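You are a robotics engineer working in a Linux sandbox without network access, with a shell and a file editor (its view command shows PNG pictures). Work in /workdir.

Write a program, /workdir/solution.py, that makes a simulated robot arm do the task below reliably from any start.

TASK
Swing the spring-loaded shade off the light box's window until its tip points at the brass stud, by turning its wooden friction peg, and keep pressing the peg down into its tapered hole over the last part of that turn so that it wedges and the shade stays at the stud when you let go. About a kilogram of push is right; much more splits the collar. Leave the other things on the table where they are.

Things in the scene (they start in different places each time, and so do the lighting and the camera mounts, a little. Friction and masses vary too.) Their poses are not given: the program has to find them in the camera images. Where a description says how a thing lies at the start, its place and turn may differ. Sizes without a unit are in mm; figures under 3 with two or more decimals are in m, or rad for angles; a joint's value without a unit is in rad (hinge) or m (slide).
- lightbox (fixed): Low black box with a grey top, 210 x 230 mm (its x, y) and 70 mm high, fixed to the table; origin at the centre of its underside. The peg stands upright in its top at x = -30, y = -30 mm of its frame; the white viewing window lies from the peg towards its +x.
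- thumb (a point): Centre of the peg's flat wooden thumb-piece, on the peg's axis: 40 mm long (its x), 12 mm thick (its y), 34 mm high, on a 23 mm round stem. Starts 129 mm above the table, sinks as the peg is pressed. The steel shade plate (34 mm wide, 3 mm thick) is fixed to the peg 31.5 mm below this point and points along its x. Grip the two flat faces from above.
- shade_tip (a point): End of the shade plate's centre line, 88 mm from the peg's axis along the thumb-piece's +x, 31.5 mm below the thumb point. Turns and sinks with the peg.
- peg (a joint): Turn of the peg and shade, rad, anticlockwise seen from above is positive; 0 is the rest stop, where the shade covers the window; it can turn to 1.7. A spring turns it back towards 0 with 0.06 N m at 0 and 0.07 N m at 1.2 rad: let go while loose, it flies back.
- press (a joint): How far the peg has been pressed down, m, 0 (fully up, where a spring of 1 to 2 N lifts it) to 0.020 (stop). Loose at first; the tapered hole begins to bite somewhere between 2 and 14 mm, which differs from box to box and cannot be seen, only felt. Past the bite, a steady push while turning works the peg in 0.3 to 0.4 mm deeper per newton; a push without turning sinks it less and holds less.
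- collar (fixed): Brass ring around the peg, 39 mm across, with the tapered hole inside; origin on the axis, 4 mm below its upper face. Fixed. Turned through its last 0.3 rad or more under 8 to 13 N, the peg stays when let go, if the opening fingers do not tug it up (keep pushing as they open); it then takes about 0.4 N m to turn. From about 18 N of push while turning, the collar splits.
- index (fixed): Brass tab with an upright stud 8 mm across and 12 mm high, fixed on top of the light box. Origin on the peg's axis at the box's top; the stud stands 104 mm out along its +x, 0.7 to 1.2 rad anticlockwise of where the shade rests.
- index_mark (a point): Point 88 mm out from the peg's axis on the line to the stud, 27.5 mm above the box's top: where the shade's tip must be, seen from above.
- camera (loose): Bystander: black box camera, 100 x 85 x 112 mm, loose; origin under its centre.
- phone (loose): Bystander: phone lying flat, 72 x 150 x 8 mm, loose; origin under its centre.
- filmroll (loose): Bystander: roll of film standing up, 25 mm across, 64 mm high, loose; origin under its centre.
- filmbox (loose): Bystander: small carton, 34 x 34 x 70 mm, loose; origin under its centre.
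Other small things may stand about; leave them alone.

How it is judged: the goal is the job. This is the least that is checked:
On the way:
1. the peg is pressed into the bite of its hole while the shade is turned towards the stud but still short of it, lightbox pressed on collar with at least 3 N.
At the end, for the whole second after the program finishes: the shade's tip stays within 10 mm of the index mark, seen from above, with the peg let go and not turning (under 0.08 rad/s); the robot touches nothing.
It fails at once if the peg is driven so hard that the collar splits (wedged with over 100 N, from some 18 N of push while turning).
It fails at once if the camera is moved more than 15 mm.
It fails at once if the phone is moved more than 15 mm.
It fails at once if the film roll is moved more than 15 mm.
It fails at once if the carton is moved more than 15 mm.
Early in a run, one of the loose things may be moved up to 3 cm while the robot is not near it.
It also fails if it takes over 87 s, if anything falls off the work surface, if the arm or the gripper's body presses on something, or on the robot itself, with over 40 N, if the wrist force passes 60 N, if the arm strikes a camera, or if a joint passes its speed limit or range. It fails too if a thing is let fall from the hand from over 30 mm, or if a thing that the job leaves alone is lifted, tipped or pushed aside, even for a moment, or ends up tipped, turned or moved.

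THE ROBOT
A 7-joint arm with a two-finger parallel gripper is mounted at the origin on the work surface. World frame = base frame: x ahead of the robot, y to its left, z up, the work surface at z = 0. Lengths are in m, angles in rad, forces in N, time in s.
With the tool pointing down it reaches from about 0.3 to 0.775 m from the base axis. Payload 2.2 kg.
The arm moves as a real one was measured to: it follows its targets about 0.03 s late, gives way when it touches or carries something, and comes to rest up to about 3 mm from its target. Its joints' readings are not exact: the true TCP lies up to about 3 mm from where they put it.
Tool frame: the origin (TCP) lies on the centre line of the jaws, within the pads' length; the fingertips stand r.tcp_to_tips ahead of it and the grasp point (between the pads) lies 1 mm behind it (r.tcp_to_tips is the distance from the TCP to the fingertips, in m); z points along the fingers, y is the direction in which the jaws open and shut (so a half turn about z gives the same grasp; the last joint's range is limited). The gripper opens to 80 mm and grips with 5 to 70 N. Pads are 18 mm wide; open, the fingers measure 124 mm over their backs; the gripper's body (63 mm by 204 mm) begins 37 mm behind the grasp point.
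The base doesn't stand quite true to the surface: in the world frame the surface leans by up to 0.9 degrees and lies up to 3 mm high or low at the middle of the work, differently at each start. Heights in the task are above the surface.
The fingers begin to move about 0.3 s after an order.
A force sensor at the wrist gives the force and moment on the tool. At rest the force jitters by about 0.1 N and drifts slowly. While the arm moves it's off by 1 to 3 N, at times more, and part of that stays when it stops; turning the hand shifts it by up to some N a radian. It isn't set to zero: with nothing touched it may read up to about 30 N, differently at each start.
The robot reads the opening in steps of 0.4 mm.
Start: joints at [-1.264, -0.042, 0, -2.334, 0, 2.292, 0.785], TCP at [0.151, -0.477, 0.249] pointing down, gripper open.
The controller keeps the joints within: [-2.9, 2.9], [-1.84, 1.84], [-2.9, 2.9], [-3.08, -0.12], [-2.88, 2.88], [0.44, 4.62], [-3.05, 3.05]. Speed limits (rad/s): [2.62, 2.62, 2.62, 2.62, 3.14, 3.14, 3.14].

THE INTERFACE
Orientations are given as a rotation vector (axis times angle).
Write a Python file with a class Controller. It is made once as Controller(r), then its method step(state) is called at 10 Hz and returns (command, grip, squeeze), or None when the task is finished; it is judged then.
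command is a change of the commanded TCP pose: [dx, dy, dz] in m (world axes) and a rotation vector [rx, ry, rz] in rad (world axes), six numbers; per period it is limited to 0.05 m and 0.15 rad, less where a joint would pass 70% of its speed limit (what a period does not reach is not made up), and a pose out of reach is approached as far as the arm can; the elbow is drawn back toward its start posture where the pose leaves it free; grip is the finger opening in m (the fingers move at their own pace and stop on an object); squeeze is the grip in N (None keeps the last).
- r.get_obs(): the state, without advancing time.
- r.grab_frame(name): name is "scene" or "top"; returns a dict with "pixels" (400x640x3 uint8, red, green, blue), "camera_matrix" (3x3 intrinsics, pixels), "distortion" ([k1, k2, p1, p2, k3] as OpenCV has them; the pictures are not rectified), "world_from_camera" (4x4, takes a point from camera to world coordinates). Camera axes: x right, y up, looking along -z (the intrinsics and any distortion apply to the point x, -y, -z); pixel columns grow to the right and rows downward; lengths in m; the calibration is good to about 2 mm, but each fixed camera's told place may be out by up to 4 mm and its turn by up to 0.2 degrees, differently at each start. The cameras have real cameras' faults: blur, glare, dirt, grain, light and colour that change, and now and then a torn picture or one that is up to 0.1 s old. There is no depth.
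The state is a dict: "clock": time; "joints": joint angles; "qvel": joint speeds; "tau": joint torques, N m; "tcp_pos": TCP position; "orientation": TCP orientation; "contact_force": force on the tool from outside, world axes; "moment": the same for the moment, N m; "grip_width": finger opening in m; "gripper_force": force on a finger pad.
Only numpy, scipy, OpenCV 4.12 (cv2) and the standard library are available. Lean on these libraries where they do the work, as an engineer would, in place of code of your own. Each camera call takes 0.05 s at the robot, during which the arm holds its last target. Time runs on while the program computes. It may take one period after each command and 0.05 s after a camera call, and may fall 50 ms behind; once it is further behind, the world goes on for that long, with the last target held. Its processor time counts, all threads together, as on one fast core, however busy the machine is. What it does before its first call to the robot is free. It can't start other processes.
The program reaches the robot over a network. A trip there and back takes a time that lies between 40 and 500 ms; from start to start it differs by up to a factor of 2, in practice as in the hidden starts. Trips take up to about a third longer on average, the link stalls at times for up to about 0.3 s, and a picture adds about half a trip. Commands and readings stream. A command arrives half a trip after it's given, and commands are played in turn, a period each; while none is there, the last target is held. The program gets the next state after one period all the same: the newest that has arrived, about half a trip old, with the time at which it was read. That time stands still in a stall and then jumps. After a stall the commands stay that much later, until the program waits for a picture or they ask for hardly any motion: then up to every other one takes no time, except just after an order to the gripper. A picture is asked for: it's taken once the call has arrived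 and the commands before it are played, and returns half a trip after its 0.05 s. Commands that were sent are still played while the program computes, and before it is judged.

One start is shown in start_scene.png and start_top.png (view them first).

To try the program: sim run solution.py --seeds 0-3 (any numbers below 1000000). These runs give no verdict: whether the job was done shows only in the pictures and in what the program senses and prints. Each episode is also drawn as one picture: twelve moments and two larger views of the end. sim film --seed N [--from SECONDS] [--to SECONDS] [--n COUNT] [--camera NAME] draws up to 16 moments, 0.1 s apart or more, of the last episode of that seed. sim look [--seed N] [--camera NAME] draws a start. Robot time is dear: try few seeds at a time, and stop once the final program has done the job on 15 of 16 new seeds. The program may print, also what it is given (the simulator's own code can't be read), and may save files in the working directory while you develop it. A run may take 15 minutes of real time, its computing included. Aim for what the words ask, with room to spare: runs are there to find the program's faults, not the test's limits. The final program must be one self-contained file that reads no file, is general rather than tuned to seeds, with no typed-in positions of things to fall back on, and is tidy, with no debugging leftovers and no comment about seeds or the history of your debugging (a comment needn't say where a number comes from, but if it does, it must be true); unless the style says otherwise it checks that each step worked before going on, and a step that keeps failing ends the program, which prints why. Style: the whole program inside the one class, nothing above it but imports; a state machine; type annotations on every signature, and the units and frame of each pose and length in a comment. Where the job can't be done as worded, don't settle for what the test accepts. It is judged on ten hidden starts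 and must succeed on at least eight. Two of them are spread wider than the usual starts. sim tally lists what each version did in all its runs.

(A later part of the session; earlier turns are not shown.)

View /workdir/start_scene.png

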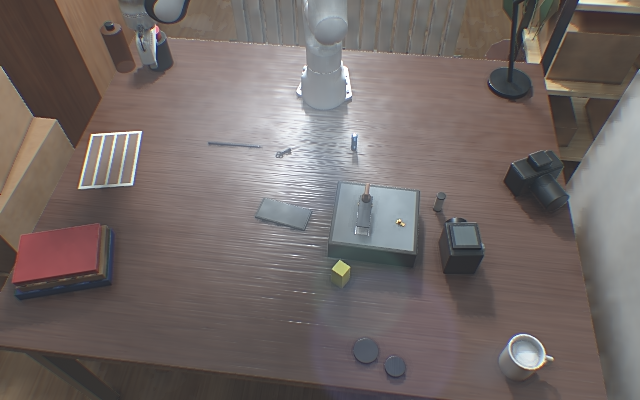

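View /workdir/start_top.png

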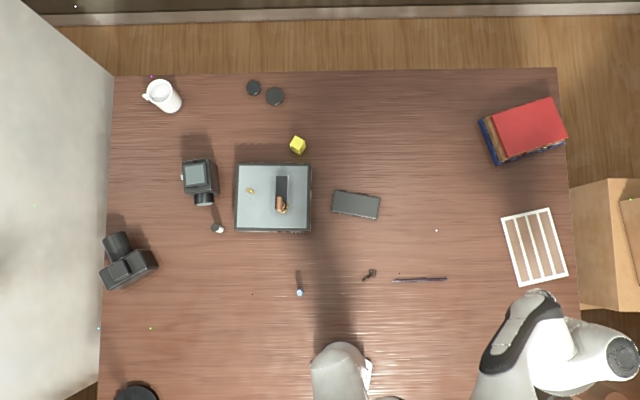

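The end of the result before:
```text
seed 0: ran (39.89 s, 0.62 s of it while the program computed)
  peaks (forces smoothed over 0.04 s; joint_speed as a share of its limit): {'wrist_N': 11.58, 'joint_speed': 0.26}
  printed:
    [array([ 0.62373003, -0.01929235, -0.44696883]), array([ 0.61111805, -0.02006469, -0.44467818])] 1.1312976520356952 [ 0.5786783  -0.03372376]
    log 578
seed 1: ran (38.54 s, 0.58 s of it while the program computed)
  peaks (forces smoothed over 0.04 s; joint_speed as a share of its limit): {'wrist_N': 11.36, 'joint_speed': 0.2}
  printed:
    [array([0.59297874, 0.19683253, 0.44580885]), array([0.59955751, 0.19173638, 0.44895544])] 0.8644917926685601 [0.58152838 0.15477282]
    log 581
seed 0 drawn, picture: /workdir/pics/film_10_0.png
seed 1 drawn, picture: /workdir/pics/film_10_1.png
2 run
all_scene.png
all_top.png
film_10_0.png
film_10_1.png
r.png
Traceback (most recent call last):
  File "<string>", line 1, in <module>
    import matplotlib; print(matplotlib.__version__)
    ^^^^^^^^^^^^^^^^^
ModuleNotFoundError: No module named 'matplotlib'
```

```bash
cd /workdir; cat > pl.py <<'E'
import pickle,sys,numpy as np
from scipy.spatial.transform import Rotation as Ro
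L=pickle.load(open(sys.argv[1],'rb')); k=int(sys.argv[2]) if len(sys.argv)>2 else 3
np.set_printoptions(suppress=True,linewidth=200,formatter={'float':lambda x:'%6.1f'%x})
F0=L[0]['contact_force'];M0=L[0]['moment']
for i,l in enumerate(L):
    if i%k: continue
    m=Ro.from_rotvec(l['orientation']).as_matrix(); y=np.arctan2(m[1,0],m[0,0])
    print('%5.1f %-7s'%(l['clock'],l['ph']),l['tcp_pos']*1e3,'e',(l['cp']-l['tcp_pos'])*1e3,'y %.3f %6.3f'%(y,l['cy']-y),m[:2,2]*1e3,'F',l['contact_force']-F0,'Mz %.2f'%(l['moment']-M0)[2],'w %.1f %.0f'%(l['grip_width']*1e3,l['gripper_force']))
E
python3 pl.py logs/e578.pkl 3
```

```bash
cd /workdir; python3 pl.py logs/e581.pkl 3
```

View /workdir/pics/film_10_0.png

```text
  0.0 travel  [ 150.8 -475.9  248.5] e [   0.8    0.8   -0.1] y -1.264  0.002 [  -0.6    1.8] F [   0.0    0.0    0.0] Mz 0.00 w 80.6 0
  2.1 travel  [ 152.6 -475.1  248.1] e [  10.2   11.6   -1.0] y -1.260  0.019 [  -0.5    1.3] F [  -0.5   -0.5    0.1] Mz 0.00 w 80.6 0
  2.4 travel  [ 167.3 -460.2  246.6] e [  18.2   20.2   -2.0] y -1.230  0.032 [  -2.0    1.5] F [  -0.7   -0.4   -0.4] Mz 0.01 w 80.2 0
  2.7 travel  [ 192.9 -434.1  243.6] e [  24.7   27.3   -2.6] y -1.180  0.044 [  -2.5    1.6] F [  -0.6   -0.1   -0.5] Mz 0.01 w 80.2 0
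  3.0 travel  [ 227.3 -398.7  239.7] e [  29.7   32.5   -3.3] y -1.114  0.053 [  -2.7    1.3] F [  -0.6   -0.7    0.3] Mz 0.00 w 80.2 0
  3.3 travel  [ 268.2 -356.3  235.2] e [  33.2   36.0   -3.7] y -1.035  0.059 [  -2.7    0.8] F [  -0.6   -0.4   -0.1] Mz 0.01 w 80.2 0
  3.6 travel  [ 312.1 -310.4  230.2] e [  36.6   39.0   -4.2] y -0.951  0.066 [  -2.4   -0.2] F [  -1.2   -0.5   -0.1] Mz 0.01 w 80.2 0
  3.9 travel  [ 358.3 -259.7  225.4] e [  38.4   38.0   -4.8] y -0.860  0.066 [  -1.1   -2.9] F [  -0.8   -0.1   -0.2] Mz -0.00 w 80.2 0
  4.2 travel  [ 406.3 -210.3  220.0] e [  37.0   36.6   -4.7] y -0.769  0.065 [   2.3    1.3] F [  -1.2   -1.3   -0.0] Mz 0.00 w 80.2 0
  4.5 travel  [ 451.9 -163.0  214.7] e [  34.3   33.8   -4.2] y -0.682  0.059 [   2.5    1.4] F [  -1.8    0.2   -0.6] Mz 0.00 w 80.2 0
  4.8 travel  [ 494.0 -120.0  209.6] e [  29.4   29.2   -3.3] y -0.603  0.051 [   5.8    1.3] F [  -2.2   -0.7   -0.4] Mz -0.01 w 80.2 0
  5.1 travel  [ 529.7  -82.8  205.6] e [  23.0   22.2   -2.7] y -0.535  0.039 [   5.4    2.5] F [  -2.0   -0.4   -0.7] Mz -0.01 w 80.2 0
  5.4 travel  [ 556.9  -55.0  202.4] e [  14.9   14.2   -1.7] y -0.484  0.025 [   4.8    3.1] F [  -2.0   -0.1   -0.1] Mz -0.00 w 80.2 0
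  5.7 travel  [ 573.7  -38.1  200.6] e [   4.9    4.4   -0.6] y -0.454  0.008 [   4.0    3.2] F [  -1.7   -0.1    0.4] Mz -0.01 w 80.2 0
  6.0 travel  [ 578.4  -34.6  199.9] e [   0.3    0.9    0.1] y -0.446  0.000 [   3.1   -1.6] F [  -2.4   -0.4    0.2] Mz -0.01 w 80.2 0
  6.3 travel  [ 578.7  -34.6  199.4] e [   0.0    0.9    0.6] y -0.448  0.002 [   2.0   -1.8] F [  -2.6   -0.3   -0.3] Mz -0.01 w 80.2 0
  6.6 travel  [ 578.9  -34.7  199.1] e [  -0.2    1.0    0.9] y -0.448  0.002 [   1.3   -1.7] F [  -2.1   -0.4    0.1] Mz -0.01 w 80.2 0
  6.9 reh     [ 578.8  -34.7  199.1] e [  -0.2    1.0    0.9] y -0.448  0.016 [   1.1   -1.7] F [  -2.4   -0.4   -0.1] Mz -0.02 w 80.2 0
  7.2 reh     [ 578.8  -34.6  199.2] e [  -0.1    0.9    0.8] y -0.421  0.058 [   0.9   -2.3] F [  -2.6   -0.2    0.2] Mz -0.00 w 80.2 0
  7.5 reh     [ 578.8  -34.6  199.2] e [  -0.1    0.9    0.8] y -0.339  0.091 [   0.8   -2.6] F [  -2.3   -0.4   -0.1] Mz -0.02 w 80.2 0
  7.8 reh     [ 578.8  -34.6  199.2] e [  -0.1    0.9    0.8] y -0.215  0.114 [   0.7   -2.8] F [  -2.5   -0.6   -0.4] Mz -0.03 w 80.2 0
  8.1 reh     [ 578.8  -34.6  199.2] e [  -0.1    0.9    0.8] y -0.063  0.126 [   0.7   -2.8] F [  -2.8   -1.0    0.1] Mz -0.03 w 80.2 0
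  8.4 reh     [ 578.8  -34.6  199.2] e [  -0.1    0.9    0.8] y 0.104  0.129 [   0.7   -2.8] F [  -3.6   -1.7    0.3] Mz -0.02 w 80.2 0
  8.7 reh     [ 578.8  -34.6  199.2] e [  -0.1    0.9    0.8] y 0.271  0.121 [   0.7   -2.6] F [  -3.4   -2.4   -0.4] Mz -0.04 w 80.2 0
  9.0 reh     [ 578.8  -34.7  199.2] e [  -0.1    0.9    0.8] y 0.427  0.102 [   0.7   -2.4] F [  -3.7   -2.9    0.5] Mz -0.03 w 80.2 0
  9.3 reh     [ 578.8  -34.8  199.2] e [  -0.1    1.1    0.8] y 0.556  0.074 [   0.7   -1.9] F [  -3.3   -3.1    0.1] Mz -0.04 w 80.2 0
  9.6 reh     [ 578.8  -34.9  199.2] e [  -0.1    1.1    0.8] y 0.646  0.036 [   0.7   -1.5] F [  -3.3   -3.3    0.0] Mz -0.04 w 80.2 0
  9.9 reh     [ 578.8  -34.9  199.2] e [  -0.1    1.2    0.8] y 0.683  0.003 [   0.6   -1.0] F [  -3.4   -3.6   -0.1] Mz -0.03 w 80.2 0
 10.2 reh     [ 578.8  -34.9  199.2] e [  -0.1    1.2    0.8] y 0.684  0.002 [   0.5   -1.1] F [  -3.3   -3.5   -0.1] Mz -0.03 w 80.2 0
 10.5 reh     [ 578.8  -34.9  199.2] e [  -0.1    1.2    0.8] y 0.684  0.002 [   0.4   -1.1] F [  -3.2   -3.4    0.2] Mz -0.04 w 80.2 0
 10.8 reh     [ 578.8  -34.9  199.3] e [  -0.1    1.2    0.7] y 0.684 -0.007 [   0.4   -1.1] F [  -3.4   -3.6    0.2] Mz -0.04 w 80.2 0
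 11.1 reh     [ 578.7  -35.3  199.3] e [  -0.1    1.6    0.7] y 0.660 -0.093 [   0.4    0.7] F [  -3.4   -3.7   -0.4] Mz -0.02 w 80.2 0
 11.4 reh     [ 578.7  -35.2  199.3] e [  -0.0    1.5    0.7] y 0.524 -0.158 [   0.3    1.1] F [  -3.7   -3.1   -0.1] Mz -0.02 w 80.2 0
 11.7 reh     [ 578.7  -35.3  199.3] e [  -0.0    1.5    0.7] y 0.308 -0.188 [   0.2    1.3] F [  -3.3   -2.6    0.7] Mz -0.01 w 80.2 0
 12.0 reh     [ 578.7  -35.3  199.3] e [  -0.0    1.5    0.7] y 0.057 -0.185 [   0.2    1.1] F [  -2.8   -1.6    0.1] Mz -0.01 w 80.2 0
 12.3 reh     [ 578.7  -35.2  199.3] e [  -0.0    1.5    0.7] y -0.182 -0.146 [   0.2    0.6] F [  -2.8   -0.7   -0.2] Mz 0.00 w 80.2 0
 12.6 reh     [ 578.7  -35.1  199.4] e [  -0.1    1.3    0.6] y -0.364 -0.074 [   0.3   -0.3] F [  -2.3   -0.3   -0.1] Mz -0.01 w 80.2 0
 12.9 reh     [ 578.8  -34.9  199.4] e [  -0.1    1.1    0.6] y -0.444 -0.003 [   0.3   -0.9] F [  -2.2   -0.3    0.2] Mz -0.01 w 80.2 0
 13.2 reh     [ 578.8  -34.9  199.4] e [  -0.1    1.1    0.6] y -0.446 -0.000 [   0.3   -0.9] F [  -2.3   -0.3    0.0] Mz -0.03 w 80.2 0
 13.5 desc    [ 578.8  -34.6  199.4] e [  -0.1    0.9   -3.6] y -0.446 -0.000 [   0.3   -0.6] F [  -2.4   -0.2   -0.0] Mz -0.00 w 80.2 0
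 13.8 desc    [ 578.2  -34.6  194.9] e [   0.5    0.9   -9.8] y -0.446  0.000 [  -0.8    0.3] F [  -2.3   -0.3    0.5] Mz -0.01 w 74.7 0
 14.1 desc    [ 578.3  -34.6  182.9] e [   0.4    0.9  -12.3] y -0.446  0.000 [  -1.1    0.4] F [  -2.4   -0.3    0.8] Mz -0.03 w 50.6 0
 14.4 desc    [ 578.3  -34.6  167.8] e [   0.4    0.9  -12.5] y -0.446  0.000 [  -1.2    0.4] F [  -2.2   -0.9    0.1] Mz -0.02 w 50.2 0
 14.7 desc    [ 578.3  -34.6  152.6] e [   0.4    0.8  -10.8] y -0.446  0.000 [  -1.1    0.4] F [  -2.4   -0.3    0.1] Mz -0.02 w 50.2 0
 15.0 desc    [ 578.3  -34.6  139.9] e [   0.4    0.8   -6.9] y -0.446  0.000 [  -0.9    0.5] F [  -2.6   -0.3   -0.2] Mz -0.02 w 50.2 0
 15.3 desc    [ 578.4  -34.5  132.4] e [   0.2    0.8   -1.4] y -0.446  0.000 [  -0.6    0.9] F [  -2.1   -0.3    0.0] Mz -0.02 w 50.2 0
 15.6 desc    [ 578.5  -34.5  131.5] e [   0.2    0.8   -0.5] y -0.447  0.000 [  -0.2    1.0] F [  -2.2   -0.5    0.0] Mz -0.02 w 50.2 0
 15.9 desc    [ 578.5  -34.5  131.5] e [   0.2    0.8   -0.5] y -0.447  0.000 [  -0.3    1.0] F [  -2.1   -0.6   -0.0] Mz -0.01 w 50.2 0
 16.2 desc    [ 578.5  -34.5  131.5] e [   0.2    0.8   -0.5] y -0.447  0.000 [  -0.3    1.0] F [  -2.4   -0.6    0.1] Mz -0.01 w 50.2 0
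 16.5 desc    [ 578.5  -34.5  131.5] e [   0.2    0.8   -0.5] y -0.447  0.000 [  -0.3    1.0] F [  -2.2   -0.7    0.0] Mz -0.02 w 50.2 0
 16.8 grip    [ 578.5  -34.5  131.5] e [   0.2    0.8   -0.5] y -0.447  0.000 [  -0.3    1.0] F [  -2.3   -0.6    0.1] Mz -0.02 w 50.2 0
 17.1 grip    [ 578.5  -34.5  131.5] e [   0.2    0.8   -0.5] y -0.447  0.000 [  -0.3    1.0] F [  -2.2   -0.5    0.2] Mz -0.01 w 50.2 0
 17.4 grip    [ 578.5  -34.5  131.5] e [   0.2    0.8   -0.5] y -0.447  0.000 [  -0.3    1.0] F [  -2.0   -0.5    0.2] Mz -0.02 w 39.9 0
 17.7 grip    [ 579.5  -31.7  131.5] e [  -0.8   -2.0   -0.5] y -0.445 -0.001 [   3.5    2.5] F [  -2.1   -3.2    1.1] Mz 0.07 w 11.8 50
 18.0 grip    [ 579.5  -32.3  131.4] e [  -0.8   -1.5   -0.4] y -0.446 -0.000 [   3.5    1.1] F [  -1.4    3.0    1.1] Mz 0.02 w 11.8 50
 18.3 grip    [ 579.5  -32.3  131.4] e [  -0.8   -1.5   -0.4] y -0.446 -0.000 [   3.5    1.1] F [  -1.1    3.0    1.0] Mz 0.03 w 11.8 50
 18.6 grip    [ 579.5  -32.3  131.4] e [  -0.8   -1.5   -0.4] y -0.446 -0.000 [   3.5    1.1] F [  -1.3    2.7    1.3] Mz 0.02 w 11.8 50
 18.9 swing   [ 579.5  -32.3  131.4] e [  -0.8   -1.5   -0.4] y -0.446  0.018 [   3.5    1.1] F [  -1.2    2.8    1.4] Mz 0.03 w 11.8 50
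 19.2 swing   [ 579.5  -32.2  131.4] e [  -0.8   -1.5   -0.4] y -0.427  0.080 [   3.6    1.6] F [  -1.7    2.0    1.5] Mz -0.09 w 11.8 50
 19.5 swing   [ 579.5  -32.3  131.4] e [  -0.8   -1.5   -0.4] y -0.342  0.118 [   3.6    1.2] F [  -1.7    2.0    0.8] Mz -0.09 w 11.8 50
 19.8 swing   [ 579.5  -32.3  131.5] e [  -0.8   -1.4   -0.5] y -0.216  0.133 [   3.7    1.1] F [  -1.4    1.8    1.1] Mz -0.09 w 11.8 50
 20.1 swing   [ 579.5  -32.3  131.6] e [  -0.8   -1.4   -0.6] y -0.075  0.124 [   3.9    1.2] F [  -1.5    1.3   -0.8] Mz -0.09 w 11.8 50
 20.4 swing   [ 579.5  -32.4  131.6] e [  -0.9   -1.4   -0.6] y 0.055  0.092 [   4.0    1.5] F [  -1.0    0.9   -0.6] Mz -0.09 w 11.8 50
 20.7 swing   [ 579.5  -32.4  131.6] e [  -0.9   -1.3   -0.6] y 0.149  0.036 [   4.1    2.1] F [  -0.6    0.5   -0.8] Mz -0.08 w 11.8 50
 21.0 swing   [ 579.5  -32.4  131.6] e [  -0.9   -1.3   -0.6] y 0.182  0.003 [   4.1    2.2] F [  -0.9    0.5   -0.6] Mz -0.08 w 11.8 50
 21.3 swing   [ 579.5  -32.5  131.6] e [  -0.9   -1.3   -0.6] y 0.183  0.002 [   4.1    1.7] F [  -1.0    1.5   -0.1] Mz -0.10 w 11.8 50
 21.6 swing   [ 579.6  -32.5  131.5] e [  -0.9   -1.3   -0.5] y 0.183  0.002 [   4.0    1.3] F [  -1.8    1.2    0.9] Mz -0.09 w 11.8 50
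 21.9 press   [ 579.6  -32.5  131.5] e [  -0.9   -1.3   -1.3] y 0.183  0.002 [   3.9    1.3] F [  -1.9    1.2    1.6] Mz -0.09 w 11.8 50
 22.2 press   [ 579.6  -32.5  131.4] e [  -0.9   -1.3   -2.4] y 0.183  0.002 [   3.8    1.2] F [  -1.7    1.4    1.1] Mz -0.10 w 11.8 50
 22.5 press   [ 579.5  -32.5  130.6] e [  -0.9   -1.3   -2.8] y 0.183  0.002 [   3.6    1.2] F [  -1.4    1.0    1.5] Mz -0.10 w 11.8 50
 22.8 press   [ 579.5  -32.5  129.5] e [  -0.9   -1.3   -2.9] y 0.183  0.002 [   3.5    1.2] F [  -1.3    1.1    1.1] Mz -0.12 w 11.8 50
 23.1 press   [ 579.6  -32.5  128.3] e [  -0.9   -1.3   -2.9] y 0.183  0.002 [   3.4    1.2] F [  -1.6    1.2    1.4] Mz -0.12 w 11.8 50
 23.4 press   [ 579.6  -32.5  127.1] e [  -0.9   -1.3   -2.9] y 0.183  0.002 [   3.4    1.3] F [  -1.5    1.1    1.4] Mz -0.09 w 11.8 50
 23.7 press   [ 579.6  -32.4  125.9] e [  -0.9   -1.3   -2.9] y 0.183  0.002 [   3.3    1.3] F [  -1.8    1.2    1.9] Mz -0.09 w 11.8 50
 24.0 press   [ 579.6  -32.4  124.8] e [  -0.9   -1.3   -3.0] y 0.183  0.002 [   3.3    1.3] F [  -1.7    1.1    1.7] Mz -0.07 w 11.8 50
 24.3 press   [ 579.6  -32.4  123.6] e [  -0.9   -1.3   -3.0] y 0.183  0.002 [   3.2    1.3] F [  -1.4    1.4    1.7] Mz -0.09 w 11.8 50
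 24.6 press   [ 579.6  -32.4  122.4] e [  -0.9   -1.3   -3.0] y 0.183  0.002 [   3.2    1.3] F [  -1.5    1.2    1.8] Mz -0.09 w 11.8 50
 24.9 press   [ 579.6  -32.4  121.2] e [  -0.9   -1.3   -3.0] y 0.183  0.002 [   3.2    1.4] F [  -1.6    1.4    2.0] Mz -0.09 w 11.8 50
 25.2 press   [ 579.5  -32.4  120.1] e [  -0.9   -1.3   -3.1] y 0.183  0.002 [   3.2    1.4] F [  -1.8    1.1    1.8] Mz -0.10 w 11.8 50
 25.5 press   [ 579.6  -32.4  119.3] e [  -0.9   -1.3   -3.5] y 0.183  0.002 [   3.2    1.4] F [  -2.1    1.4    2.9] Mz -0.10 w 11.8 50
 25.8 press   [ 579.6  -32.4  118.9] e [  -0.9   -1.3   -4.3] y 0.183  0.002 [   3.3    1.4] F [  -2.4    1.5    4.7] Mz -0.10 w 11.8 50
 26.1 press   [ 579.6  -32.4  118.6] e [  -0.9   -1.3   -5.2] y 0.183  0.002 [   3.3    1.4] F [  -3.4    1.4    6.7] Mz -0.08 w 11.8 50
 26.4 press   [ 579.6  -32.4  118.4] e [  -0.9   -1.3   -6.2] y 0.183  0.002 [   3.4    1.4] F [  -4.2    1.2    8.5] Mz -0.09 w 11.8 50
 26.7 press   [ 579.6  -32.4  118.2] e [  -0.9   -1.3   -6.0] y 0.183  0.002 [   3.5    1.4] F [  -4.7    1.4   10.5] Mz -0.10 w 11.8 50
 26.9 press   [ 579.6  -32.4  118.2] e [  -0.9   -1.3   -6.0] y 0.183  0.002 [   3.5    1.4] F [  -4.6    1.3   10.5] Mz -0.10 w 11.8 50
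 27.3 press   [ 579.6  -32.4  118.2] e [  -0.9   -1.3   -6.0] y 0.183  0.002 [   3.5    1.4] F [  -4.8    1.4   10.6] Mz -0.10 w 11.8 50
 27.6 wedge   [ 579.6  -32.4  118.2] e [  -0.9   -1.3   -5.8] y 0.183  0.022 [   3.5    1.4] F [  -4.5    1.2   10.7] Mz -0.11 w 11.8 50
 27.9 wedge   [ 579.6  -32.4  118.0] e [  -0.9   -1.3   -5.8] y 0.210  0.025 [   3.5    1.4] F [  -4.4    1.1    9.7] Mz -0.16 w 11.8 50
 28.2 wedge   [ 579.6  -32.4  117.9] e [  -0.9   -1.3   -5.8] y 0.240  0.025 [   3.6    1.4] F [  -4.3    0.9    9.6] Mz -0.17 w 11.8 50
 28.5 wedge   [ 579.6  -32.4  117.8] e [  -0.9   -1.3   -5.7] y 0.269  0.026 [   3.6    2.3] F [  -4.4    0.7    9.9] Mz -0.19 w 11.8 50
 28.8 wedge   [ 579.6  -32.4  117.8] e [  -0.9   -1.3   -5.8] y 0.298  0.027 [   3.7    2.3] F [  -4.4    0.7    9.9] Mz -0.17 w 11.8 50
 29.1 wedge   [ 579.6  -32.4  117.7] e [  -1.0   -1.3   -5.7] y 0.328  0.027 [   3.8    2.3] F [  -4.4    0.6    9.9] Mz -0.19 w 11.8 50
 29.4 wedge   [ 579.6  -32.4  117.7] e [  -1.0   -1.3   -5.8] y 0.358  0.027 [   3.8    2.3] F [  -4.3    0.2    9.7] Mz -0.22 w 11.8 50
 29.7 wedge   [ 579.7  -32.4  117.6] e [  -1.0   -1.3   -5.8] y 0.388  0.027 [   3.9    2.3] F [  -4.4    0.5    9.6] Mz -0.20 w 11.8 50
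 30.0 wedge   [ 579.7  -32.5  117.6] e [  -1.0   -1.3   -5.8] y 0.418  0.027 [   3.9    2.4] F [  -4.0    0.6   10.1] Mz -0.20 w 11.8 50
 30.1 wedge   [ 579.7  -32.5  117.5] e [  -1.0   -1.3   -5.8] y 0.435  0.041 [   4.0    2.4] F [  -4.6    0.1   10.2] Mz -0.24 w 11.8 50
 30.6 wedge   [ 579.7  -32.5  117.5] e [  -1.0   -1.3   -5.8] y 0.468  0.037 [   4.0    2.4] F [  -4.3   -0.1    9.6] Mz -0.15 w 11.8 50
 30.9 wedge   [ 579.7  -32.5  117.4] e [  -1.0   -1.3   -5.8] y 0.498  0.037 [   4.1    2.4] F [  -4.3    0.1   10.2] Mz -0.23 w 11.8 50
 31.2 wedge   [ 579.7  -32.5  117.4] e [  -1.0   -1.2   -5.8] y 0.528  0.037 [   4.1    2.4] F [  -4.3   -0.0    9.8] Mz -0.22 w 11.8 50
 31.5 wedge   [ 579.7  -32.5  117.4] e [  -1.0   -1.2   -5.8] y 0.558  0.038 [   4.2    2.5] F [  -4.4    0.0   10.1] Mz -0.24 w 11.8 50
 31.8 wedge   [ 579.7  -32.5  117.3] e [  -1.1   -1.2   -5.8] y 0.588  0.037 [   4.3    2.5] F [  -4.1   -0.0    9.8] Mz -0.17 w 11.8 50
 32.1 wedge   [ 579.7  -32.5  117.3] e [  -1.1   -1.2   -5.8] y 0.618  0.037 [   4.3    2.5] F [  -4.1   -0.2    9.9] Mz -0.19 w 11.8 50
 32.4 wedge   [ 579.7  -32.5  117.3] e [  -1.1   -1.2   -5.8] y 0.648  0.037 [   4.4    2.6] F [  -4.2   -0.3    9.8] Mz -0.23 w 11.8 50
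 32.7 wedge   [ 579.8  -32.5  117.2] e [  -1.1   -1.2   -5.8] y 0.678  0.007 [   4.4    2.5] F [  -4.2   -0.6   10.2] Mz -0.24 w 11.8 50
 33.0 wedge   [ 579.8  -32.5  117.2] e [  -1.1   -1.2   -5.8] y 0.681  0.004 [   4.4    2.5] F [  -4.2   -0.2   10.1] Mz -0.22 w 11.8 50
 33.3 wedge   [ 579.8  -32.5  117.2] e [  -1.1   -1.2   -5.8] y 0.681  0.004 [   4.4    2.5] F [  -4.3   -0.4   10.0] Mz -0.23 w 11.8 50
 33.6 open    [ 579.8  -32.5  117.2] e [  -1.1   -1.2   -5.8] y 0.682  0.004 [   4.4    1.8] F [  -4.5   -0.0   10.8] Mz -0.22 w 11.8 50
 33.9 open    [ 579.8  -32.5  117.2] e [  -1.1   -1.2   -5.8] y 0.682  0.004 [   4.4    1.9] F [  -4.7   -0.2   11.1] Mz -0.23 w 11.8 50
 34.2 open    [ 578.0  -35.6  109.9] e [   0.6    1.9    1.5] y 0.683  0.002 [  -0.8    0.3] F [  -3.5   -3.6   -0.9] Mz -0.04 w 26.5 0
 34.5 open    [ 579.0  -34.9  111.1] e [  -0.4    1.2    0.3] y 0.684  0.001 [   2.7   -0.1] F [  -3.2   -3.3   -0.1] Mz -0.03 w 49.4 0
 34.8 open    [ 579.0  -34.8  111.1] e [  -0.4    1.1    0.3] y 0.684  0.001 [   2.6   -0.3] F [  -3.1   -3.2    0.2] Mz -0.04 w 50.2 0
 35.1 open    [ 579.0  -34.9  111.1] e [  -0.4    1.1    0.3] y 0.684  0.002 [   2.6   -0.4] F [  -3.3   -3.5    0.3] Mz -0.04 w 50.2 0
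 35.4 open    [ 579.0  -34.9  111.1] e [  -0.4    1.1    0.3] y 0.684  0.002 [   2.6   -0.4] F [  -3.2   -3.3    0.4] Mz -0.03 w 50.2 0
 35.7 lift    [ 579.0  -34.9  111.1] e [  -0.4    1.1    5.7] y 0.684  0.002 [   2.6   -0.4] F [  -3.4   -3.5   -0.1] Mz -0.03 w 50.2 0
 36.0 lift    [ 579.4  -34.9  118.5] e [  -0.7    1.2   12.1] y 0.684  0.002 [   3.6   -0.6] F [  -3.1   -3.3    0.2] Mz -0.04 w 50.2 0
 36.3 lift    [ 579.3  -34.9  133.5] e [  -0.6    1.2   15.6] y 0.684  0.002 [   3.9   -0.8] F [  -3.5   -3.5   -0.3] Mz -0.04 w 50.2 0
 36.6 lift    [ 579.3  -34.9  152.8] e [  -0.6    1.2   16.0] y 0.684  0.002 [   4.0   -1.1] F [  -3.2   -3.1    0.1] Mz -0.03 w 50.2 0
 36.9 lift    [ 579.2  -35.0  172.4] e [  -0.6    1.2   13.8] y 0.684  0.002 [   3.9   -1.3] F [  -3.5   -3.0    0.0] Mz -0.03 w 50.2 0
 37.2 lift    [ 579.2  -35.0  188.7] e [  -0.5    1.2    8.8] y 0.684  0.002 [   3.6   -1.4] F [  -3.3   -3.4    0.1] Mz -0.02 w 50.2 0
 37.5 lift    [ 579.1  -35.0  198.3] e [  -0.4    1.2    1.7] y 0.684  0.002 [   3.1   -1.4] F [  -3.4   -3.6   -0.0] Mz -0.04 w 50.2 0
 37.8 lift    [ 579.0  -35.0  199.4] e [  -0.3    1.2    0.6] y 0.684  0.002 [   2.7   -1.4] F [  -3.3   -3.4   -0.0] Mz -0.02 w 50.2 0
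 38.1 lift    [ 579.0  -35.0  199.4] e [  -0.3    1.2    0.6] y 0.684  0.002 [   2.7   -1.4] F [  -3.5   -3.2    0.1] Mz -0.05 w 50.2 0
 38.4 lift    [ 579.0  -35.0  199.4] e [  -0.3    1.2    0.6] y 0.684  0.002 [   2.7   -1.4] F [  -3.1   -3.6   -0.1] Mz -0.04 w 50.2 0
```

```text
  0.0 travel  [ 150.8 -475.9  248.5] e [   0.8    1.2   -0.1] y -1.264  0.003 [  -0.6    1.8] F [   0.0    0.0    0.0] Mz 0.00 w 80.6 0
  2.2 travel  [ 152.4 -474.9  248.1] e [  10.5   16.6   -0.9] y -1.258  0.041 [  -0.6    1.6] F [  -0.1   -0.7   -0.3] Mz 0.01 w 80.6 0
  2.5 travel  [ 166.0 -455.6  246.8] e [  19.8   30.8   -2.2] y -1.203  0.078 [  -2.4    2.0] F [  -0.5   -0.1    0.8] Mz 0.01 w 80.2 0
  2.8 travel  [ 191.1 -419.5  243.9] e [  27.0   42.1   -3.0] y -1.103  0.107 [  -4.1    1.7] F [  -0.5   -0.5    1.0] Mz -0.01 w 80.2 0
  3.1 travel  [ 225.0 -369.9  240.2] e [  32.7   50.5   -3.7] y -0.968  0.129 [  -4.5    1.1] F [   0.8   -0.3    0.2] Mz -0.02 w 80.2 0
  3.4 travel  [ 265.6 -310.1  235.7] e [  36.8   56.2   -4.3] y -0.805  0.144 [  -4.6    0.0] F [   1.4    0.7    0.8] Mz -0.03 w 80.2 0
  3.7 travel  [ 310.8 -243.4  230.7] e [  39.3   59.2   -4.6] y -0.625  0.152 [  -3.9   -1.3] F [   0.6    0.8    0.0] Mz -0.03 w 80.2 0
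  4.0 travel  [ 356.5 -172.4  226.2] e [  41.8   59.0   -5.6] y -0.432  0.151 [  -0.9   -4.3] F [   0.0    1.6   -0.6] Mz -0.03 w 80.2 0
  4.3 travel  [ 405.0 -101.6  220.4] e [  40.2   56.8   -5.0] y -0.241  0.147 [   2.3    0.7] F [   1.5    1.2   -0.3] Mz -0.05 w 80.2 0
  4.6 travel  [ 451.0  -33.8  215.1] e [  37.5   52.3   -4.6] y -0.058  0.135 [   2.9    1.5] F [   1.2    2.1    0.3] Mz -0.04 w 80.2 0
  4.9 travel  [ 493.6   28.1  209.9] e [  32.3   45.2   -3.6] y 0.110  0.116 [   6.4    2.9] F [   0.4    2.6   -0.5] Mz -0.04 w 80.2 0
  5.2 travel  [ 529.8   81.5  205.8] e [  25.6   34.9   -2.9] y 0.253  0.091 [   5.3    4.6] F [   0.5    3.3   -0.2] Mz -0.03 w 80.2 0
  5.5 travel  [ 557.2  121.2  202.6] e [  17.4   23.4   -1.8] y 0.357  0.063 [   4.5    4.3] F [   0.6    2.9    0.2] Mz -0.04 w 80.2 0
  5.8 travel  [ 575.6  147.3  200.6] e [   5.9    7.5   -0.6] y 0.426  0.021 [   3.2    4.2] F [   0.1    3.2   -0.5] Mz -0.05 w 80.2 0
  6.1 travel  [ 581.4  153.7  199.8] e [   0.1    1.0    0.2] y 0.445  0.002 [   3.6   -0.8] F [   0.3    3.2    0.0] Mz -0.03 w 80.2 0
  6.4 travel  [ 581.8  153.7  199.1] e [  -0.3    1.1    0.9] y 0.445  0.002 [   1.6   -0.4] F [   0.1    2.9   -0.0] Mz -0.03 w 80.2 0
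  6.7 travel  [ 581.7  153.6  199.2] e [  -0.2    1.2    0.8] y 0.445  0.002 [   1.0   -0.7] F [   0.1    2.9   -0.1] Mz -0.04 w 80.2 0
  7.0 reh     [ 581.7  153.6  199.3] e [  -0.1    1.2    0.7] y 0.445  0.013 [   0.5   -1.0] F [   0.3    3.0    0.2] Mz -0.05 w 80.2 0
  7.3 reh     [ 581.6  153.6  199.3] e [  -0.1    1.2    0.7] y 0.464  0.047 [   0.2   -1.5] F [   0.1    2.7    0.3] Mz -0.05 w 80.2 0
  7.6 reh     [ 581.6  153.6  199.3] e [  -0.1    1.1    0.7] y 0.524  0.074 [   0.3   -1.7] F [  -0.2    3.2   -0.3] Mz -0.04 w 80.2 0
  7.9 reh     [ 581.6  153.6  199.3] e [  -0.1    1.1    0.7] y 0.617  0.093 [   0.3   -1.9] F [  -0.5    2.9    0.1] Mz -0.05 w 80.2 0
  8.2 reh     [ 581.6  153.6  199.3] e [  -0.1    1.1    0.7] y 0.732  0.104 [   0.3   -2.0] F [  -0.1    3.7   -0.5] Mz -0.06 w 80.2 0
  8.5 reh     [ 581.7  153.6  199.3] e [  -0.1    1.2    0.7] y 0.859  0.106 [   0.3   -1.9] F [  -0.9    3.4    0.2] Mz -0.04 w 80.2 0
  8.8 reh     [ 581.7  153.6  199.3] e [  -0.1    1.2    0.7] y 0.988  0.099 [   0.3   -1.8] F [  -0.8    3.0    0.2] Mz -0.03 w 80.2 0
  9.1 reh     [ 581.7  153.6  199.3] e [  -0.1    1.2    0.7] y 1.107  0.085 [   0.2   -1.6] F [  -1.0    3.3    0.1] Mz -0.03 w 80.2 0
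  9.4 reh     [ 581.7  153.5  199.3] e [  -0.2    1.3    0.7] y 1.208  0.062 [   0.1   -1.4] F [  -1.2    3.7   -0.1] Mz -0.02 w 80.2 0
  9.7 reh     [ 581.7  153.5  199.3] e [  -0.2    1.3    0.7] y 1.278  0.030 [   0.0   -1.1] F [  -1.0    3.4    0.2] Mz -0.02 w 80.2 0
 10.0 reh     [ 581.7  153.4  199.3] e [  -0.2    1.3    0.7] y 1.309  0.003 [  -0.1   -0.8] F [  -1.4    3.7   -0.3] Mz -0.03 w 80.2 0
 10.3 reh     [ 581.7  153.5  199.4] e [  -0.2    1.3    0.6] y 1.310  0.002 [  -0.1   -0.8] F [  -1.3    3.4    0.0] Mz -0.00 w 80.2 0
 10.6 reh     [ 581.8  153.4  199.4] e [  -0.2    1.3    0.6] y 1.310  0.002 [  -0.1   -0.8] F [  -1.2    3.7    0.0] Mz -0.01 w 80.2 0
 10.9 reh     [ 581.8  153.4  199.4] e [  -0.2    1.3    0.6] y 1.310 -0.005 [  -0.1   -0.9] F [  -1.3    3.4   -0.2] Mz -0.01 w 80.2 0
 11.2 reh     [ 581.8  153.2  199.4] e [  -0.3    1.6    0.6] y 1.296 -0.074 [  -0.5    0.7] F [  -1.2    3.7    0.5] Mz -0.01 w 80.2 0
 11.5 reh     [ 581.8  153.2  199.4] e [  -0.3    1.6    0.6] y 1.197 -0.129 [  -0.6    1.0] F [  -0.9    3.2    0.0] Mz -0.01 w 80.2 0
 11.8 reh     [ 581.9  153.1  199.4] e [  -0.3    1.6    0.6] y 1.034 -0.154 [  -0.7    1.2] F [  -0.6    3.6    0.1] Mz -0.01 w 80.2 0
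 12.1 reh     [ 581.9  153.1  199.4] e [  -0.4    1.6    0.6] y 0.843 -0.152 [  -0.6    1.1] F [  -0.3    3.7   -0.2] Mz -0.02 w 80.2 0
 12.4 reh     [ 581.9  153.2  199.4] e [  -0.3    1.6    0.6] y 0.658 -0.121 [  -0.5    0.7] F [  -0.2    2.8    0.6] Mz -0.03 w 80.2 0
 12.7 reh     [ 581.9  153.3  199.4] e [  -0.3    1.5    0.6] y 0.516 -0.063 [  -0.2    0.1] F [  -0.2    2.8    0.5] Mz -0.04 w 80.2 0
 13.0 reh     [ 581.8  153.4  199.5] e [  -0.3    1.3    0.5] y 0.450 -0.003 [  -0.1   -0.4] F [   0.3    2.7    0.0] Mz -0.04 w 80.2 0
 13.3 reh     [ 581.8  153.4  199.5] e [  -0.3    1.3    0.5] y 0.447 -0.000 [  -0.1   -0.4] F [   0.2    3.0    0.2] Mz -0.04 w 80.2 0
 13.6 desc    [ 581.8  153.5  199.5] e [  -0.3    1.3   -3.7] y 0.447 -0.000 [  -0.1   -0.4] F [   0.3    2.9   -0.1] Mz -0.03 w 80.2 0
 13.9 desc    [ 581.1  153.4  195.5] e [   0.4    1.3  -10.4] y 0.447 -0.000 [  -0.8    0.1] F [   0.0    3.1    0.4] Mz -0.05 w 75.8 0
 14.2 desc    [ 581.2  153.5  183.6] e [   0.3    1.2  -13.0] y 0.447 -0.000 [  -1.1    0.3] F [   0.2    2.7    0.2] Mz -0.05 w 51.0 0
 14.5 desc    [ 581.2  153.5  168.6] e [   0.3    1.2  -13.3] y 0.447  0.000 [  -1.2    0.4] F [  -0.1    3.3    0.1] Mz -0.04 w 50.2 0
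 14.8 desc    [ 581.2  153.5  153.4] e [   0.3    1.2  -11.6] y 0.447  0.000 [  -1.2    0.5] F [   0.2    2.7   -0.1] Mz -0.05 w 50.2 0
 15.1 desc    [ 581.2  153.6  140.4] e [   0.3    1.2   -7.5] y 0.447  0.000 [  -1.1    0.8] F [  -0.1    2.9    0.0] Mz -0.05 w 50.2 0
 15.4 desc    [ 581.3  153.6  132.6] e [   0.2    1.1   -1.6] y 0.447  0.000 [  -0.9    1.2] F [   0.5    2.7    0.2] Mz -0.04 w 50.2 0
 15.7 desc    [ 581.4  153.7  131.5] e [   0.1    1.1   -0.5] y 0.447  0.000 [  -0.6    1.4] F [   0.5    2.9   -0.1] Mz -0.04 w 50.2 0
 16.0 desc    [ 581.4  153.7  131.5] e [   0.1    1.1   -0.5] y 0.447  0.000 [  -0.6    1.4] F [   0.4    2.9    0.1] Mz -0.05 w 50.2 0
 16.3 desc    [ 581.4  153.7  131.5] e [   0.1    1.1   -0.5] y 0.447  0.000 [  -0.6    1.4] F [   0.1    2.8    0.1] Mz -0.04 w 50.2 0
 16.6 desc    [ 581.4  153.7  131.5] e [   0.1    1.1   -0.5] y 0.447  0.000 [  -0.6    1.4] F [   0.3    3.2    0.2] Mz -0.04 w 50.2 0
 16.9 grip    [ 581.4  153.7  131.5] e [   0.1    1.1   -0.5] y 0.447  0.000 [  -0.6    1.4] F [   0.2    2.9    0.2] Mz -0.03 w 50.2 0
 17.2 grip    [ 581.4  153.7  131.5] e [   0.1    1.1   -0.5] y 0.447  0.000 [  -0.6    1.4] F [   0.1    3.1    0.1] Mz -0.06 w 50.2 0
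 17.5 grip    [ 581.4  153.7  131.5] e [   0.1    1.1   -0.5] y 0.447  0.000 [  -0.6    1.4] F [   0.3    2.8   -0.0] Mz -0.04 w 36.7 0
 17.8 grip    [ 582.0  152.3  131.5] e [  -0.5    2.5   -0.5] y 0.446  0.001 [   0.8    0.6] F [  -0.0    3.3   -0.1] Mz -0.03 w 11.8 50
 18.1 grip    [ 582.0  152.5  131.5] e [  -0.5    2.3   -0.5] y 0.447  0.000 [   0.8    0.8] F [   0.9    1.3    0.8] Mz -0.01 w 11.8 50
 18.4 grip    [ 582.0  152.5  131.5] e [  -0.5    2.3   -0.5] y 0.447  0.000 [   0.8    0.8] F [   0.4    1.4    0.8] Mz -0.01 w 11.8 50
 18.7 grip    [ 582.0  152.5  131.5] e [  -0.5    2.3   -0.5] y 0.447  0.000 [   0.8    0.8] F [   0.8    1.6    0.8] Mz -0.01 w 11.8 50
 19.0 swing   [ 582.0  152.5  131.5] e [  -0.5    2.3   -0.5] y 0.447  0.011 [   0.8    0.8] F [   0.7    1.4    0.6] Mz -0.01 w 11.8 50
 19.3 swing   [ 582.0  152.5  131.5] e [  -0.4    2.2   -0.5] y 0.460  0.044 [   1.0   -0.2] F [   1.1    0.9    0.8] Mz -0.11 w 11.8 50
 19.6 swing   [ 582.0  152.5  131.5] e [  -0.4    2.3   -0.5] y 0.512  0.063 [   1.0   -0.2] F [   0.3    1.1    1.2] Mz -0.11 w 11.8 50
 19.9 swing   [ 582.0  152.5  131.6] e [  -0.5    2.3   -0.6] y 0.587  0.070 [   1.1   -0.2] F [   0.5    1.0    1.0] Mz -0.11 w 11.8 50
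 20.2 swing   [ 582.0  152.5  131.6] e [  -0.5    2.3   -0.6] y 0.668  0.065 [   1.1   -0.0] F [   0.4    1.8    0.3] Mz -0.10 w 11.8 50
 20.5 swing   [ 582.0  152.5  131.6] e [  -0.5    2.3   -0.6] y 0.741  0.048 [   1.1    0.2] F [   0.6    1.5   -0.0] Mz -0.11 w 11.8 50
 20.8 swing   [ 582.0  152.4  131.6] e [  -0.5    2.3   -0.6] y 0.792  0.019 [   1.0    0.5] F [   0.6    1.3   -0.1] Mz -0.10 w 11.8 50
 21.1 swing   [ 582.0  152.4  131.6] e [  -0.5    2.3   -0.6] y 0.808  0.004 [   1.0    0.5] F [   0.7    1.4   -0.2] Mz -0.11 w 11.8 50
 21.4 swing   [ 582.0  152.4  131.6] e [  -0.5    2.3   -0.6] y 0.808  0.003 [   1.0    0.5] F [   0.7    1.6    0.2] Mz -0.10 w 11.8 50
 21.7 swing   [ 582.0  152.4  131.6] e [  -0.5    2.4   -0.6] y 0.809  0.003 [   1.2   -0.3] F [   0.4    1.8    0.4] Mz -0.10 w 11.8 50
 22.0 press   [ 582.0  152.4  131.5] e [  -0.5    2.4   -1.3] y 0.809  0.003 [   1.2   -0.4] F [   0.4    1.9    1.0] Mz -0.11 w 11.8 50
 22.3 press   [ 581.9  152.4  131.4] e [  -0.4    2.4   -2.4] y 0.809  0.003 [   1.0   -0.5] F [   0.9    1.7    1.3] Mz -0.09 w 11.8 50
 22.6 press   [ 581.9  152.4  130.2] e [  -0.4    2.4   -2.4] y 0.809  0.003 [   0.8   -0.5] F [   0.8    2.1    1.5] Mz -0.10 w 11.8 50
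 22.9 press   [ 581.9  152.4  129.0] e [  -0.4    2.4   -2.4] y 0.809  0.003 [   0.7   -0.5] F [   0.7    1.9    1.4] Mz -0.09 w 11.8 50
 23.2 press   [ 581.9  152.4  127.9] e [  -0.4    2.4   -2.5] y 0.809  0.003 [   0.6   -0.6] F [   0.8    1.8    1.5] Mz -0.09 w 11.8 50
 23.5 press   [ 581.9  152.4  126.8] e [  -0.4    2.4   -2.6] y 0.809  0.003 [   0.5   -0.6] F [   0.7    1.8    1.8] Mz -0.11 w 11.8 50
 23.8 press   [ 581.9  152.4  126.1] e [  -0.4    2.4   -3.1] y 0.809  0.003 [   0.5   -0.5] F [  -0.0    1.7    3.0] Mz -0.10 w 11.8 50
 24.1 press   [ 581.9  152.4  125.5] e [  -0.4    2.4   -3.7] y 0.809  0.003 [   0.5   -0.5] F [  -0.1    1.6    3.9] Mz -0.10 w 11.8 50
 24.4 press   [ 581.9  152.4  125.0] e [  -0.4    2.4   -4.4] y 0.809  0.003 [   0.5   -0.5] F [  -0.7    1.6    5.5] Mz -0.10 w 11.8 50
 24.7 press   [ 581.9  152.4  124.6] e [  -0.4    2.4   -5.2] y 0.809  0.003 [   0.5   -0.4] F [  -1.1    1.7    7.1] Mz -0.09 w 11.8 50
 25.0 press   [ 582.0  152.4  124.3] e [  -0.4    2.4   -6.1] y 0.809  0.003 [   0.5   -0.4] F [  -1.6    1.1    9.0] Mz -0.08 w 11.8 50
 25.3 press   [ 582.0  152.4  124.2] e [  -0.4    2.4   -6.0] y 0.809  0.003 [   0.6   -0.4] F [  -2.0    1.2   10.7] Mz -0.09 w 11.8 50
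 25.6 press   [ 582.0  152.4  124.2] e [  -0.4    2.4   -6.0] y 0.809  0.003 [   0.5   -0.4] F [  -2.1    1.3   10.6] Mz -0.10 w 11.8 50
 25.9 press   [ 582.0  152.4  124.2] e [  -0.4    2.4   -6.0] y 0.809  0.003 [   0.5   -0.4] F [  -2.1    1.1   10.6] Mz -0.10 w 11.8 50
 26.2 wedge   [ 582.0  152.4  124.2] e [  -0.4    2.4   -5.8] y 0.809  0.023 [   0.6   -0.4] F [  -2.1    1.1   10.8] Mz -0.11 w 11.8 50
 26.5 wedge   [ 582.0  152.4  124.0] e [  -0.4    2.4   -5.7] y 0.833  0.028 [   0.6   -0.4] F [  -1.7    1.0   10.0] Mz -0.15 w 11.8 50
 26.8 wedge   [ 582.0  152.4  123.9] e [  -0.4    2.4   -5.7] y 0.863  0.029 [   0.6   -0.4] F [  -1.9    0.5    9.9] Mz -0.16 w 11.8 50
 27.1 wedge   [ 582.0  152.3  123.8] e [  -0.4    2.4   -5.6] y 0.892  0.029 [   0.4    0.5] F [  -1.7    0.9   10.0] Mz -0.18 w 11.8 50
 27.4 wedge   [ 582.0  152.3  123.7] e [  -0.5    2.4   -5.6] y 0.922  0.029 [   0.4    0.5] F [  -1.8    0.8    9.7] Mz -0.18 w 11.8 50
 27.7 wedge   [ 582.0  152.3  123.7] e [  -0.5    2.4   -5.6] y 0.952  0.029 [   0.4    0.5] F [  -1.9    1.0    9.8] Mz -0.18 w 11.8 50
 28.0 wedge   [ 582.0  152.3  123.6] e [  -0.5    2.5   -5.6] y 0.982  0.030 [   0.4    0.5] F [  -1.9    1.0   10.0] Mz -0.22 w 11.8 50
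 28.3 wedge   [ 582.0  152.3  123.5] e [  -0.5    2.5   -5.6] y 1.012  0.030 [   0.4    0.5] F [  -1.6    0.7    9.9] Mz -0.17 w 11.8 50
 28.6 wedge   [ 582.0  152.3  123.5] e [  -0.5    2.5   -5.6] y 1.042  0.030 [   0.4    0.6] F [  -1.9    0.9    9.8] Mz -0.16 w 11.8 50
 28.9 wedge   [ 582.0  152.3  123.4] e [  -0.5    2.5   -5.7] y 1.072  0.029 [   0.4    0.6] F [  -1.9    0.7    9.7] Mz -0.19 w 11.8 50
 29.2 wedge   [ 582.0  152.3  123.4] e [  -0.5    2.5   -5.7] y 1.102  0.030 [   0.4    0.6] F [  -2.2    1.0   10.0] Mz -0.15 w 11.8 50
 29.5 wedge   [ 582.0  152.3  123.3] e [  -0.5    2.5   -5.7] y 1.132  0.029 [   0.4    0.6] F [  -2.0    0.9   10.0] Mz -0.18 w 11.8 50
 29.8 wedge   [ 582.0  152.3  123.3] e [  -0.5    2.5   -5.7] y 1.162  0.030 [   0.4    0.6] F [  -2.2    0.9    9.8] Mz -0.17 w 11.8 50
 30.1 wedge   [ 582.0  152.3  123.2] e [  -0.5    2.5   -5.7] y 1.192  0.029 [   0.4    0.6] F [  -2.2    0.9   10.1] Mz -0.10 w 11.8 50
 30.4 wedge   [ 582.0  152.3  123.2] e [  -0.5    2.5   -5.7] y 1.222  0.030 [   0.5    0.6] F [  -1.8    1.1    9.8] Mz -0.16 w 11.8 50
 30.7 wedge   [ 582.0  152.3  123.2] e [  -0.5    2.5   -5.7] y 1.253  0.029 [   0.5    0.6] F [  -1.9    1.2   10.1] Mz -0.14 w 11.8 50
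 31.0 wedge   [ 582.0  152.2  123.1] e [  -0.5    2.5   -5.7] y 1.282  0.029 [   0.5    0.6] F [  -2.1    0.8    9.9] Mz -0.19 w 11.8 50
 31.3 wedge   [ 582.0  152.2  123.1] e [  -0.5    2.6   -5.6] y 1.307  0.004 [   0.5    0.6] F [  -2.0    1.2   10.2] Mz -0.15 w 11.8 50
 31.6 wedge   [ 582.0  152.2  123.1] e [  -0.5    2.6   -5.6] y 1.307  0.004 [   0.5    0.6] F [  -2.2    1.1    9.9] Mz -0.15 w 11.8 50
 31.9 wedge   [ 582.1  152.2  123.1] e [  -0.5    2.6   -5.6] y 1.308  0.004 [   0.5    0.6] F [  -2.1    1.3   10.0] Mz -0.15 w 11.8 50
 32.2 open    [ 582.0  152.2  123.1] e [  -0.5    2.6   -5.6] y 1.308  0.004 [   0.7    0.0] F [  -2.6    1.1   10.9] Mz -0.17 w 11.8 50
 32.5 open    [ 582.1  152.2  123.0] e [  -0.5    2.6   -5.6] y 1.308  0.004 [   0.7    0.1] F [  -2.9    1.1   11.2] Mz -0.16 w 11.8 50
 32.8 open    [ 581.7  153.8  116.4] e [  -0.2    1.0    1.0] y 1.311  0.000 [   0.8    0.5] F [  -1.1    3.9    0.2] Mz -0.01 w 34.8 0
 33.1 open    [ 582.1  153.7  117.3] e [  -0.6    1.1    0.2] y 1.310  0.001 [   2.3    0.6] F [  -1.6    3.6    0.0] Mz -0.02 w 49.8 0
 33.4 open    [ 582.1  153.5  117.3] e [  -0.6    1.2    0.2] y 1.310  0.002 [   2.3    0.5] F [  -1.4    3.4    0.1] Mz -0.01 w 50.2 0
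 33.7 open    [ 582.1  153.5  117.2] e [  -0.6    1.2    0.2] y 1.310  0.002 [   2.3    0.5] F [  -1.0    3.4    0.2] Mz -0.00 w 50.2 0
 34.0 open    [ 582.1  153.6  117.2] e [  -0.6    1.2    0.2] y 1.310  0.002 [   2.3    0.5] F [  -1.5    3.6   -0.0] Mz -0.01 w 50.2 0
 34.3 lift    [ 582.1  153.6  117.2] e [  -0.6    1.2    5.2] y 1.310  0.002 [   2.2    0.5] F [  -1.2    3.4    0.1] Mz -0.02 w 50.2 0
 34.6 lift    [ 582.4  153.6  123.3] e [  -0.8    1.2   12.0] y 1.310  0.002 [   3.5    0.7] F [  -1.4    3.7    0.5] Mz -0.02 w 50.2 0
 34.9 lift    [ 582.3  153.6  137.0] e [  -0.7    1.2   15.5] y 1.310  0.002 [   3.8    0.6] F [  -1.2    3.1    0.1] Mz -0.01 w 50.2 0
 35.2 lift    [ 582.3  153.6  154.9] e [  -0.8    1.2   16.0] y 1.310  0.002 [   3.9    0.5] F [  -1.5    3.0   -0.1] Mz -0.02 w 50.2 0
 35.5 lift    [ 582.3  153.6  173.3] e [  -0.8    1.2   13.8] y 1.310  0.002 [   3.9    0.3] F [  -1.0    3.1    0.3] Mz -0.02 w 50.2 0
 35.8 lift    [ 582.2  153.5  188.4] e [  -0.7    1.2    9.3] y 1.310  0.002 [   3.7    0.1] F [  -1.0    3.6    0.3] Mz 0.00 w 50.2 0
 36.1 lift    [ 582.2  153.5  198.1] e [  -0.6    1.3    1.9] y 1.310  0.002 [   3.3   -0.1] F [  -1.7    3.4    0.2] Mz -0.01 w 50.2 0
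 36.4 lift    [ 582.1  153.5  199.4] e [  -0.6    1.3    0.6] y 1.310  0.002 [   2.9   -0.2] F [  -1.2    3.4   -0.0] Mz -0.02 w 50.2 0
 36.7 lift    [ 582.1  153.5  199.4] e [  -0.6    1.3    0.6] y 1.310  0.002 [   2.9   -0.2] F [  -1.3    3.4    0.1] Mz -0.01 w 50.2 0
 37.0 lift    [ 582.1  153.5  199.4] e [  -0.6    1.3    0.6] y 1.310  0.002 [   2.9   -0.2] F [  -1.2    3.4    0.0] Mz -0.01 w 50.2 0
```

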